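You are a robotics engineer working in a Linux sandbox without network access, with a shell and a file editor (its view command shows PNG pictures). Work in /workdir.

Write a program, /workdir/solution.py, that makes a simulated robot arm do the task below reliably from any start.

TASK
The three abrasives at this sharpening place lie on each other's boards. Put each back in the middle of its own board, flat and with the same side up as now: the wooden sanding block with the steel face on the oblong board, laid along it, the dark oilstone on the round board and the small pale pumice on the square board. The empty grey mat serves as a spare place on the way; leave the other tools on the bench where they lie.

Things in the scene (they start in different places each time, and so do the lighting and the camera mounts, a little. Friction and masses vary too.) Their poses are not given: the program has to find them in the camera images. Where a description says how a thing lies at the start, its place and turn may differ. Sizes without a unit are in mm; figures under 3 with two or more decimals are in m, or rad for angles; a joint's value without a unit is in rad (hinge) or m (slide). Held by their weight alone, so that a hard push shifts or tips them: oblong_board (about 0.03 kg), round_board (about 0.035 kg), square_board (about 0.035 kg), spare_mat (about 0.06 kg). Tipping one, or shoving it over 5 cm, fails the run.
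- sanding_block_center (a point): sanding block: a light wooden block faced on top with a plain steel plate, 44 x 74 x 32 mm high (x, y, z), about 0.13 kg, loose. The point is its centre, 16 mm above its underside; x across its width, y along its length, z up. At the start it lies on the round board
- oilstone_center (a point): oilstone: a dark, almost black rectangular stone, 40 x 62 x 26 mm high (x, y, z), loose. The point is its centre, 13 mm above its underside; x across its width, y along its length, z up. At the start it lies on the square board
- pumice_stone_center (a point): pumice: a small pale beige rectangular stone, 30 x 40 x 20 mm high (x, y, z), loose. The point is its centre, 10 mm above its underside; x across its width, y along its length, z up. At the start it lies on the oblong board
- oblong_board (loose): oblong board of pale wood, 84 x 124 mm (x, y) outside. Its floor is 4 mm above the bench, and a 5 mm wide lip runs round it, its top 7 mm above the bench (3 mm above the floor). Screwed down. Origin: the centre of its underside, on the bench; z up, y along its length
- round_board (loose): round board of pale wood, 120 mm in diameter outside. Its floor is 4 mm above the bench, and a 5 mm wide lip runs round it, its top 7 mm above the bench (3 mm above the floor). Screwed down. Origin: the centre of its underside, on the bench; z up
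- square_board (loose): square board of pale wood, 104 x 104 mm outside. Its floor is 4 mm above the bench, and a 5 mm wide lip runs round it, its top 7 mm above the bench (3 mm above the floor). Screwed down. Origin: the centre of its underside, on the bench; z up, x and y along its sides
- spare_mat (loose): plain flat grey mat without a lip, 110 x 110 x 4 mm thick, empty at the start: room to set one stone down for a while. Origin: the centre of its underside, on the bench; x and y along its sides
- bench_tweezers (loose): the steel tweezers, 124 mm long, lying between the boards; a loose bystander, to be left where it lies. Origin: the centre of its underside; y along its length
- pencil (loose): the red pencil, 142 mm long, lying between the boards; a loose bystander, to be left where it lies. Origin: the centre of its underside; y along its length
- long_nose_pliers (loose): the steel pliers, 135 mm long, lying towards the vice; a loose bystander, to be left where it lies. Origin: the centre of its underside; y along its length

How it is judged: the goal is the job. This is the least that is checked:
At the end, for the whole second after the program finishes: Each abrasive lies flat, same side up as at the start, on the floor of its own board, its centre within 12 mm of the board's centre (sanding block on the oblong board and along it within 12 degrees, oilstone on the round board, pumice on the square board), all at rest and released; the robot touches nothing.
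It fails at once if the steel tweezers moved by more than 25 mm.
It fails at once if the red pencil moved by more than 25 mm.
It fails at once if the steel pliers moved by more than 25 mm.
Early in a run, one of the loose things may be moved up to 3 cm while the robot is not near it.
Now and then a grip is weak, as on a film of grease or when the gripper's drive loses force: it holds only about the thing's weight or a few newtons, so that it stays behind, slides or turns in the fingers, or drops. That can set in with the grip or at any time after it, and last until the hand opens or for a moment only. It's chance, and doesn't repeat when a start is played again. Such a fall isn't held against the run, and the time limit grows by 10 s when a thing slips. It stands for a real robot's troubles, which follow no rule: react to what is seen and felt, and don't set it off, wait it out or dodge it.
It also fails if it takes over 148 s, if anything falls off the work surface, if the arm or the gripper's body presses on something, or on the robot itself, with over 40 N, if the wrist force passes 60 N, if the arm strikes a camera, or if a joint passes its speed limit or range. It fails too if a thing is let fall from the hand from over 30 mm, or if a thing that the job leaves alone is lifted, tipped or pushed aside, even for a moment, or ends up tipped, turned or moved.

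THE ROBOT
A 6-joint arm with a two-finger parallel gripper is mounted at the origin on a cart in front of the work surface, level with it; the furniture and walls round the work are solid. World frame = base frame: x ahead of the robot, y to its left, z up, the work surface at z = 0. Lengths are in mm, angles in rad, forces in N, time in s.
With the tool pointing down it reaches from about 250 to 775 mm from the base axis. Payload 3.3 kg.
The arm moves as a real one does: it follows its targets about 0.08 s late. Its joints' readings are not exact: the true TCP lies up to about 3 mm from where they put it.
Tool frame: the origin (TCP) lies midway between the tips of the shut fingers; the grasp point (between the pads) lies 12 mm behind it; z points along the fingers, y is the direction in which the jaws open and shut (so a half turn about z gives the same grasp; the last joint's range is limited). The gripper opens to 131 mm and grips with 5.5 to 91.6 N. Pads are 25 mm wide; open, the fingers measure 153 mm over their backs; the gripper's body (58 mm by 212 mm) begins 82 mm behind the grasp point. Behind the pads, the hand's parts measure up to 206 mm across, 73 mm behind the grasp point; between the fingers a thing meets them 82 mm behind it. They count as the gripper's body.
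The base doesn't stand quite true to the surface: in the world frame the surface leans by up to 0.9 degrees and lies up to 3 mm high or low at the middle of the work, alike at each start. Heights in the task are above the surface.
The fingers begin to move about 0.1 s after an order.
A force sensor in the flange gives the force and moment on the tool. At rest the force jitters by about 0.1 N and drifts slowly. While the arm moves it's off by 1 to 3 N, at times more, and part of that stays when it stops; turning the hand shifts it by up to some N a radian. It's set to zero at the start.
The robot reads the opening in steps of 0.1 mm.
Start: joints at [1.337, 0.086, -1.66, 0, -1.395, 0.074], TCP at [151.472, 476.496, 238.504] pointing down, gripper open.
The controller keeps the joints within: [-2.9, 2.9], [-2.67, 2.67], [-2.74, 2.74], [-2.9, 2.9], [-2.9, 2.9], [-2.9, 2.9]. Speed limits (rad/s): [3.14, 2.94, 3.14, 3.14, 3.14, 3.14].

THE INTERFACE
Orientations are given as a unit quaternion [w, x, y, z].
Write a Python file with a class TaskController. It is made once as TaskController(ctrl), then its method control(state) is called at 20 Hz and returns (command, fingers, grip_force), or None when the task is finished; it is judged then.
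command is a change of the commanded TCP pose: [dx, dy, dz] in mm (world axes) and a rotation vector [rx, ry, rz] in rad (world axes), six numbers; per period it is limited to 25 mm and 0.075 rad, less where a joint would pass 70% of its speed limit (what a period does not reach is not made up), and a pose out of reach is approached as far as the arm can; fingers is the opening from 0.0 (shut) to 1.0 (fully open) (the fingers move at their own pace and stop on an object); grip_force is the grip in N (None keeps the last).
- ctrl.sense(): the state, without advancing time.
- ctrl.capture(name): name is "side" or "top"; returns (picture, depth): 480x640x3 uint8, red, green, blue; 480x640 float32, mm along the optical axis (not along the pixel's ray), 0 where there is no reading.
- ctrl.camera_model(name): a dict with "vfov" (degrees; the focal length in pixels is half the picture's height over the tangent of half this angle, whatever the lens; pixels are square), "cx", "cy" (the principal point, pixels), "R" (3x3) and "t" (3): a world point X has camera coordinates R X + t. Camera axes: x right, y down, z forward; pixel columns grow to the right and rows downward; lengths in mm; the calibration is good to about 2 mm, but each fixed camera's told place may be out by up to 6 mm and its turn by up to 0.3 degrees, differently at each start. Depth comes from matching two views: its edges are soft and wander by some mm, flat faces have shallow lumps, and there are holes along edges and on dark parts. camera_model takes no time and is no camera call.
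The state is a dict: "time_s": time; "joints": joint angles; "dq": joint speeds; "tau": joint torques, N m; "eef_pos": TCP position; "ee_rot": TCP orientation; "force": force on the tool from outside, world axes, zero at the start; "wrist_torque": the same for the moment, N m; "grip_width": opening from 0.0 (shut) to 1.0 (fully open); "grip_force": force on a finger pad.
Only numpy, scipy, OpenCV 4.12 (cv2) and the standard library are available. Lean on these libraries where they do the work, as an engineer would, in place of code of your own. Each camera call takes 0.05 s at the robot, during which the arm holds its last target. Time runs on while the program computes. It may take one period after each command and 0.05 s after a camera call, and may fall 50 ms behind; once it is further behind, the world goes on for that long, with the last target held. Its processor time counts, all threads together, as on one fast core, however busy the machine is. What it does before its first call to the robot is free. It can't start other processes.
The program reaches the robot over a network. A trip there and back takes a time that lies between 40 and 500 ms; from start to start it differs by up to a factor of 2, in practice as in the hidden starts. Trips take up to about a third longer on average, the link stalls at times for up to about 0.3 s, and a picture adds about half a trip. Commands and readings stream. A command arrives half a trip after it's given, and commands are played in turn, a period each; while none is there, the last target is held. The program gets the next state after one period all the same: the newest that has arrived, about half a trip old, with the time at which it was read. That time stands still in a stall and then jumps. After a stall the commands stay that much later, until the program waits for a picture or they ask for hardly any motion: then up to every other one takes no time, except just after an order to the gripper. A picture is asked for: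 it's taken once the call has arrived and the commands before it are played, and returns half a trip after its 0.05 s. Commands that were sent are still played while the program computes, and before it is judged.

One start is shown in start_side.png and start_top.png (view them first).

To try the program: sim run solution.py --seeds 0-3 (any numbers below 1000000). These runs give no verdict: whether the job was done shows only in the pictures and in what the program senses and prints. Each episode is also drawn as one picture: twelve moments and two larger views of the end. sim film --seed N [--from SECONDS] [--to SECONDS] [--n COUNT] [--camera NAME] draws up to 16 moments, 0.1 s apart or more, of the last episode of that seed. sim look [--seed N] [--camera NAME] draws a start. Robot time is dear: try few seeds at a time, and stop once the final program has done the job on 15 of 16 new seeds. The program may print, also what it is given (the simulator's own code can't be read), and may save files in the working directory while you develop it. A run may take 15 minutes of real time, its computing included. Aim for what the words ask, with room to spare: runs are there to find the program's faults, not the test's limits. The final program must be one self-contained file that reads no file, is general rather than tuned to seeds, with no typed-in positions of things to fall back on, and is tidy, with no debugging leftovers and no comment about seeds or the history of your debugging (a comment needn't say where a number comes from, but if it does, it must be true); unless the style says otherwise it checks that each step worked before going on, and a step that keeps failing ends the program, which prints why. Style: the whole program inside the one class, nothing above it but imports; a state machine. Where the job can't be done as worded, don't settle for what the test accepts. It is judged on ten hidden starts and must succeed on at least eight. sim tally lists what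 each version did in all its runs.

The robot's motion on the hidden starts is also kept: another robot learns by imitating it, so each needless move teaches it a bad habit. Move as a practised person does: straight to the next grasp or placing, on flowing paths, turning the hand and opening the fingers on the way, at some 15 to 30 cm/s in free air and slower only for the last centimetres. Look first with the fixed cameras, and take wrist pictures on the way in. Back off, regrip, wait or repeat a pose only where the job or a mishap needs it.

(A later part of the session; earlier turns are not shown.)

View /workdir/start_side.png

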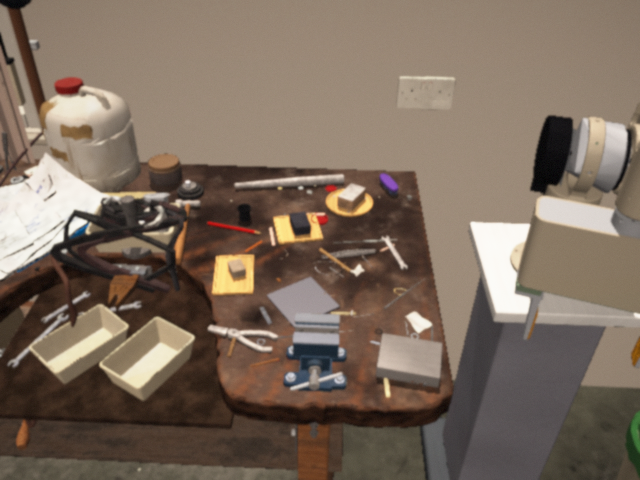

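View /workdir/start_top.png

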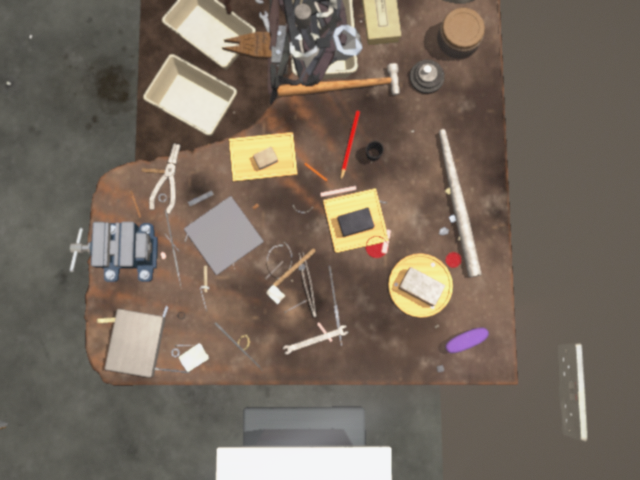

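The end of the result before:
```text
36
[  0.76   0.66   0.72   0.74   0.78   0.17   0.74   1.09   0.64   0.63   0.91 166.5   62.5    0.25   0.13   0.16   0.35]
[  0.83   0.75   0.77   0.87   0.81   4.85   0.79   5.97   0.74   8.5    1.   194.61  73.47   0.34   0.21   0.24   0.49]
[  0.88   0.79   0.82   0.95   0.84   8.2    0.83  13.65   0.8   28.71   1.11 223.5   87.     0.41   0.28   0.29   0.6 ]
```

```bash
cd /workdir; sim run solution.py --seeds 100-115 > final.txt; grep -v drawn final.txt | sed 's/peaks (.*limit)//' ; python3 - <<'E'
import re,cv2,numpy as np
F=re.findall(r'seed (\d+) drawn, picture: (\S+)',open('/workdir/final.txt').read());T=[]
for s,f in F:
    im=cv2.imread(f)[675:];t=np.hstack([im[100:370,150:490],im[130:400,770:1070]]);t=cv2.resize(t,None,fx=1.5,fy=1.5,interpolation=cv2.INTER_CUBIC);t=cv2.convertScaleAbs(t,alpha=1.3);cv2.putText(t,s,(5,25),0,.9,(0,255,0),2);T.append(t)
for k in (0,1): cv2.imwrite('/workdir/e%d.png'%k,np.vstack([np.hstack(T[i:i+2]) for i in range(8*k,8*k+8,2)]))
E
```

View /workdir/e0.png

View /workdir/e1.png

```text
seed 100: ran (27.76 s, 2.01 s of it while the program computed)
  : {'wrist_N': 3.19, 'joint_speed': 0.41}
  printed:
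    Each abrasive is on its own board.
seed 101: ran (30.43 s, 1.94 s of it while the program computed)
  : {'wrist_N': 3.57, 'joint_speed': 0.3}
  printed:
    Each abrasive is on its own board.
seed 102: ran (31.78 s, 2.1 s of it while the program computed)
  : {'wrist_N': 4.28, 'joint_speed': 0.29}
  printed:
    The oilstone slipped from the fingers.
    Each abrasive is on its own board.
seed 103: ran (27.49 s, 1.9 s of it while the program computed)
  : {'wrist_N': 4.15, 'joint_speed': 0.27}
  printed:
    Each abrasive is on its own board.
seed 104: ran (31.57 s, 2.23 s of it while the program computed)
  : {'wrist_N': 3.59, 'joint_speed': 0.41}
  printed:
    The sanding block slipped from the fingers.
    Each abrasive is on its own board.
seed 105: ran (31.22 s, 1.81 s of it while the program computed)
  : {'wrist_N': 8.16, 'joint_speed': 0.3}
  printed:
    Each abrasive is on its own board.
seed 106: ran (32.67 s, 2.22 s of it while the program computed)
  : {'wrist_N': 3.72, 'joint_speed': 0.45}
  printed:
    The pumice slipped from the fingers.
    Each abrasive is on its own board.
seed 107: ran (27.02 s, 1.91 s of it while the program computed)
  : {'wrist_N': 3.72, 'joint_speed': 0.28}
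  printed:
    Each abrasive is on its own board.
seed 108: ran (28.61 s, 1.77 s of it while the program computed)
  : {'wrist_N': 3.46, 'joint_speed': 0.53}
  printed:
    Each abrasive is on its own board.
seed 109: ran (30.8 s, 2.4 s of it while the program computed)
  : {'wrist_N': 4.11, 'joint_speed': 0.51}
  printed:
    Each abrasive is on its own board.
seed 110: ran (28.57 s, 1.93 s of it while the program computed)
  : {'wrist_N': 12.41, 'joint_speed': 0.49}
  printed:
    Each abrasive is on its own board.
seed 111: ran (30.02 s, 1.72 s of it while the program computed)
  : {'wrist_N': 4.95, 'joint_speed': 0.39}
  printed:
    Each abrasive is on its own board.
seed 112: ran (35.28 s, 1.82 s of it while the program computed)
  : {'wrist_N': 3.63, 'joint_speed': 0.48}
  printed:
    The pumice slipped from the fingers.
    Each abrasive is on its own board.
seed 113: ran (33.96 s, 2.17 s of it while the program computed)
  : {'wrist_N': 4.4, 'joint_speed': 0.51}
  printed:
    The oilstone slipped from the fingers.
    The oilstone slipped from the fingers.
    Each abrasive is on its own board.
seed 114: ran (34.08 s, 2.09 s of it while the program computed)
  : {'wrist_N': 4.5, 'joint_speed': 0.5}
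  printed:
    The oilstone slipped from the fingers.
    The pumice slipped from the fingers.
    Each abrasive is on its own board.
seed 115: ran (29.26 s, 2.01 s of it while the program computed)
  : {'wrist_N': 3.5, 'joint_speed': 0.48}
  printed:
    Each abrasive is on its own board.
16 run
```

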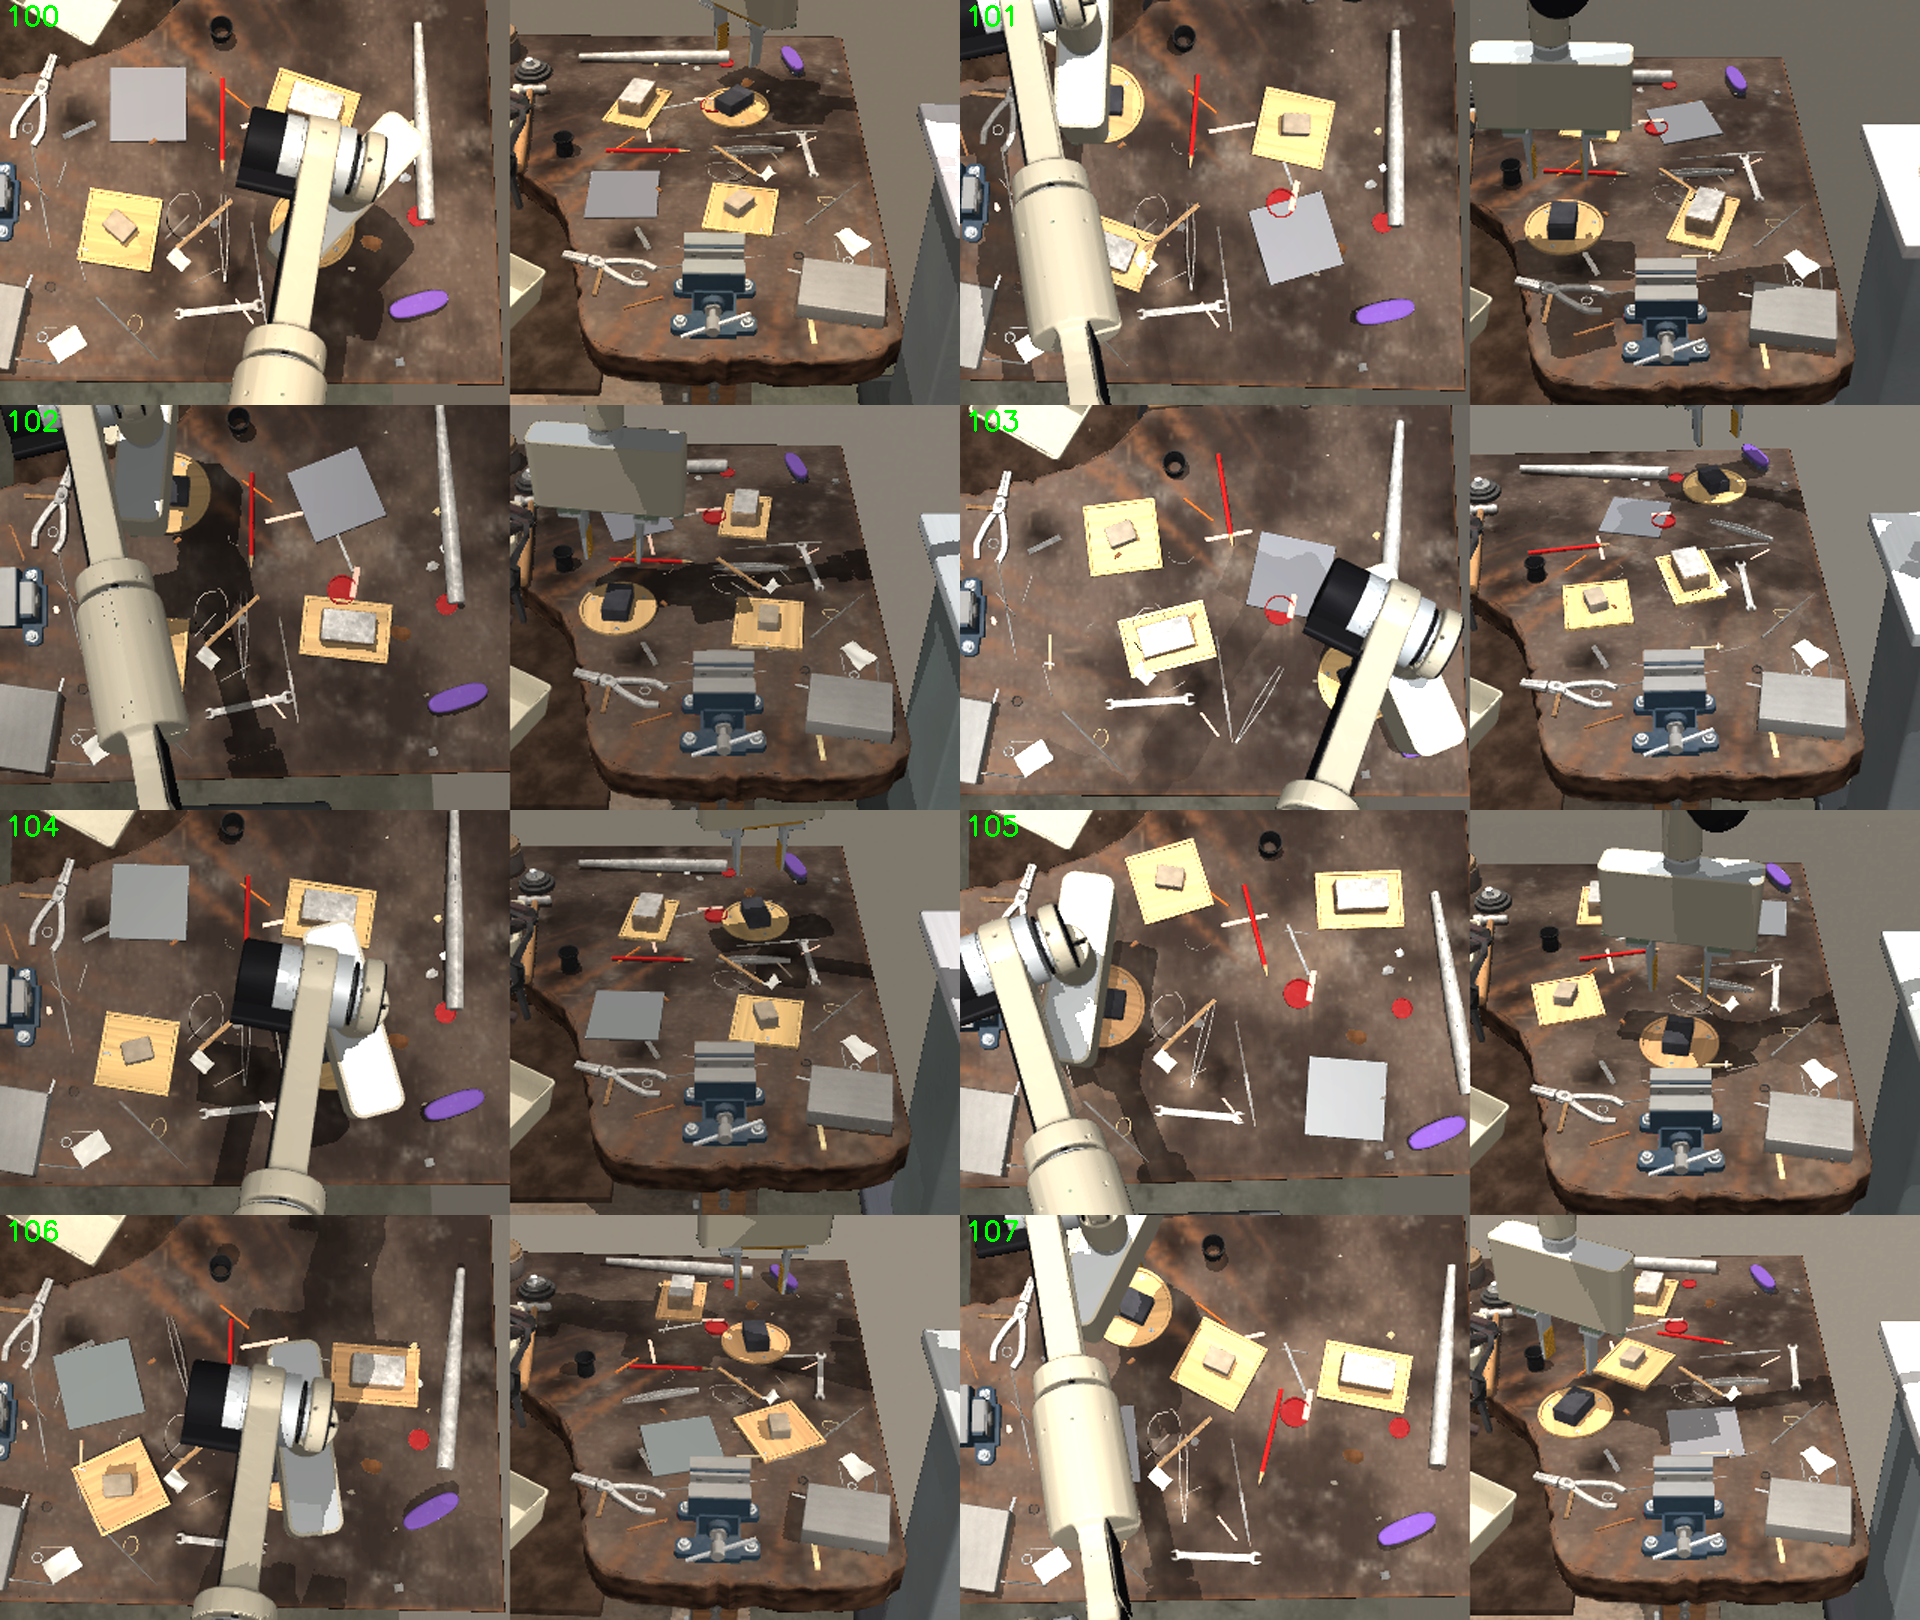

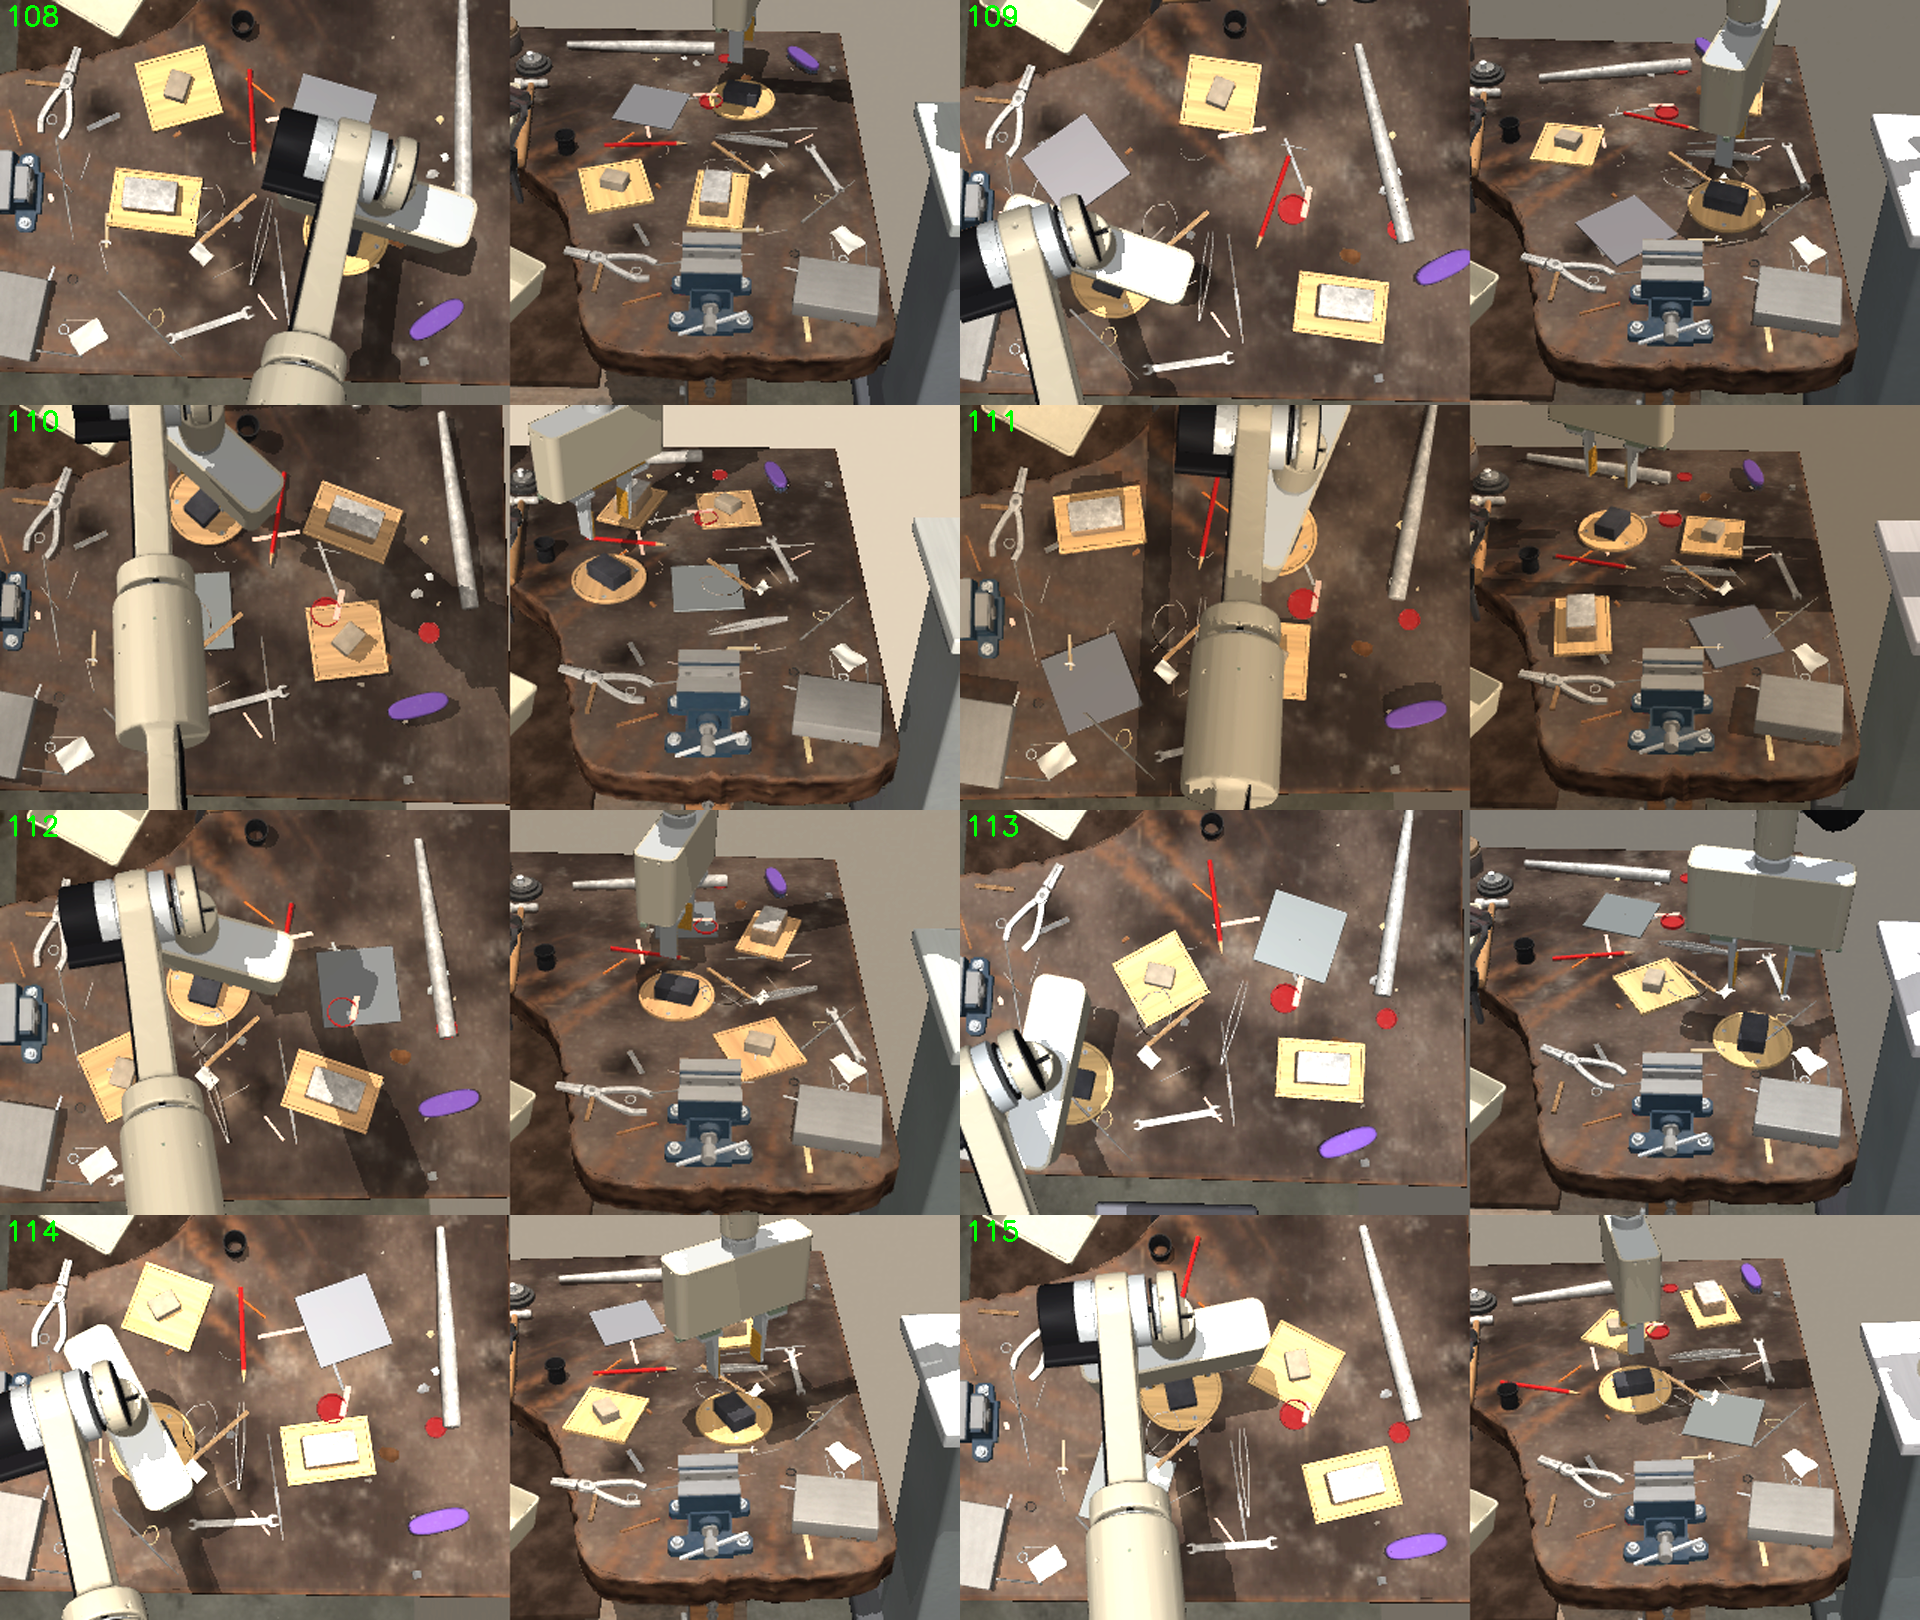

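```bash
cd /workdir; python3 - <<'E'
import subprocess,re,cv2,numpy as np
T=[]
F=dict(re.findall(r'seed (\d+) drawn, picture: (\S+)',open('final.txt').read()))
for s in ('102','104','106','112','113','114'):
    im=cv2.imread(F[s]);a=im[70:190,90:230];b=im[520:640,990:1130]
    t=cv2.resize(np.hstack([a,b,cv2.absdiff(a,b)*2]),None,fx=2.3,fy=2.3,interpolation=cv2.INTER_CUBIC);t=cv2.convertScaleAbs(t,alpha=1.4);cv2.putText(t,s,(5,25),0,.9,(0,255,0),2);T.append(t)
cv2.imwrite('a.png',np.vstack([np.hstack(T[i:i+2]) for i in (0,2,4)]))
E
sim tally | tail -8; mkdir -p scratch; mv *tail.py probe*.py inj*.py dev.py t1.py t2.py v2.py view.py an.py ev.py ov.py sv.py lg.py mg.py data d2 logs b.png c.png e?.png final.txt scratch/; grep -n -i "seed\|debug\|open(" solution.py; wc -l solution.py
```

View /workdir/a.png

```text
version 6, dev.py: 10 runs, on seeds 2-11; peak wrist force 25 N, highest fall 0 mm, largest shift of a thing to be left alone 0 mm
version 7, probe4.py: 1 runs, on seeds 7; peak wrist force 28 N, highest fall 0 mm, largest shift of a thing to be left alone 0 mm
version 8, inj.py: 6 runs, on seeds 12-17; peak wrist force 5 N, highest fall 22 mm, largest shift of a thing to be left alone 13 mm
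version 9, inj2.py: 2 runs, on seeds 18-19; peak wrist force 28 N, highest fall 0 mm, largest shift of a thing to be left alone 1 mm
version 10, inj.py: 2 runs, on seeds 16-17; peak wrist force 4 N, highest fall 21 mm, largest shift of a thing to be left alone 1 mm
version 11, dev.py: 12 runs, on seeds 20-31; peak wrist force 5 N, highest fall 1 mm, largest shift of a thing to be left alone 0 mm
version 12, inj.py: 4 runs, on seeds 32-35; peak wrist force 13 N, highest fall 0 mm, largest shift of a thing to be left alone 0 mm
version 13, solution.py as it stands: 16 runs, on seeds 100-115; peak wrist force 12 N, highest fall 1 mm, largest shift of a thing to be left alone 0 mm
733 solution.py
```

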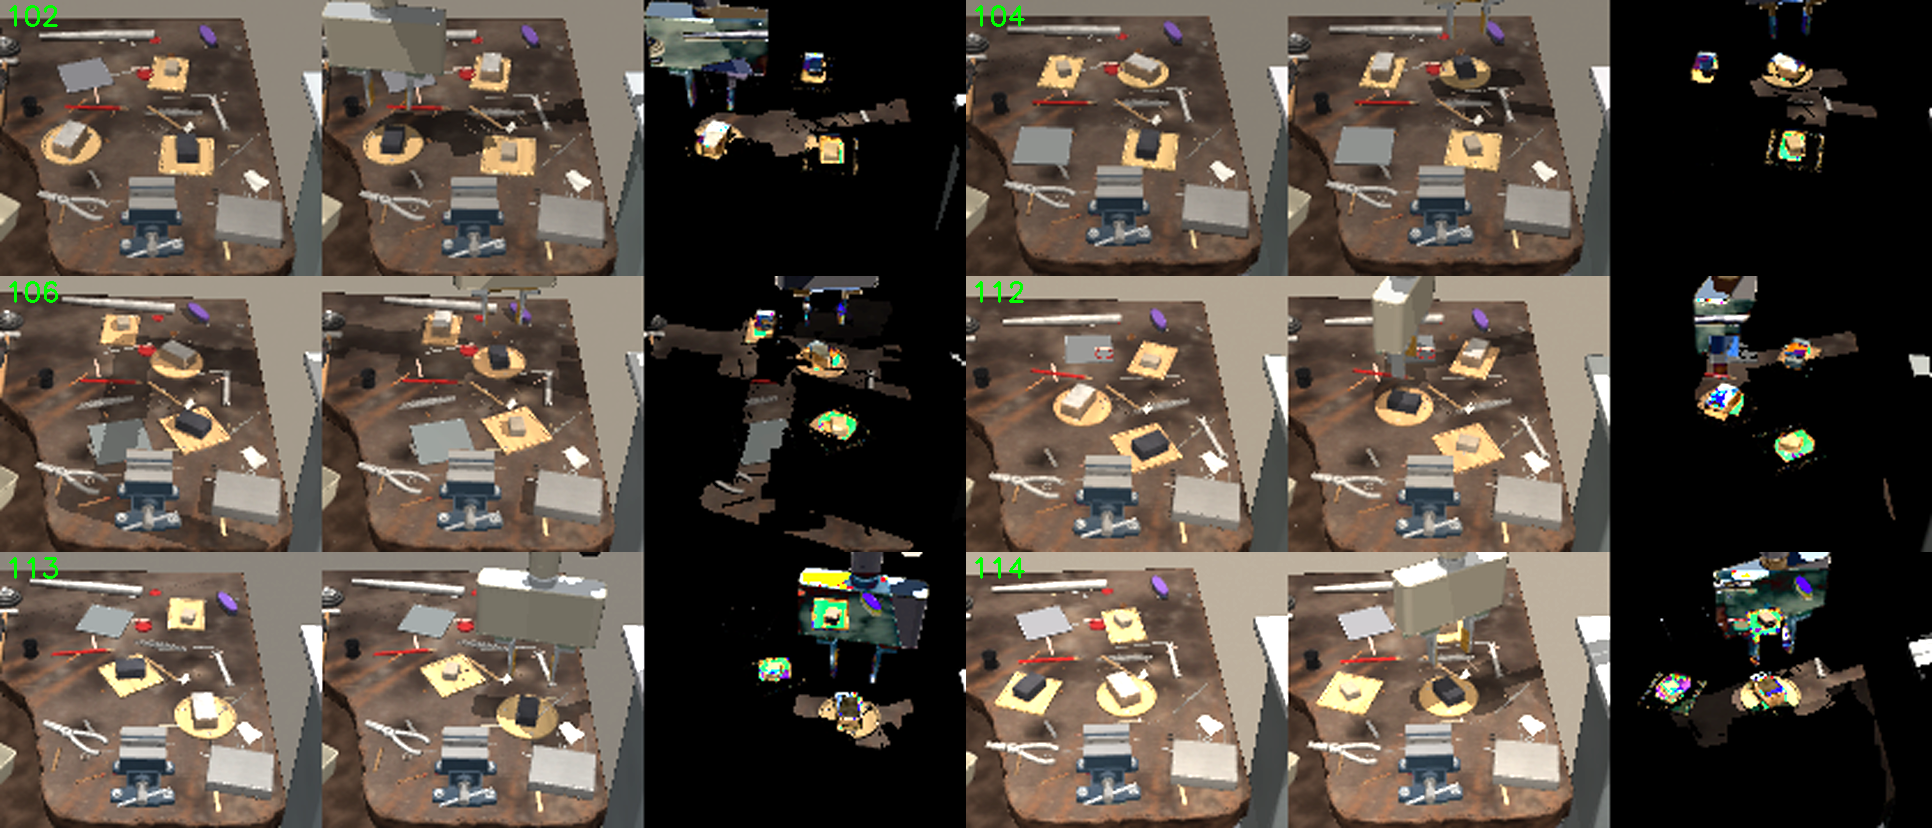

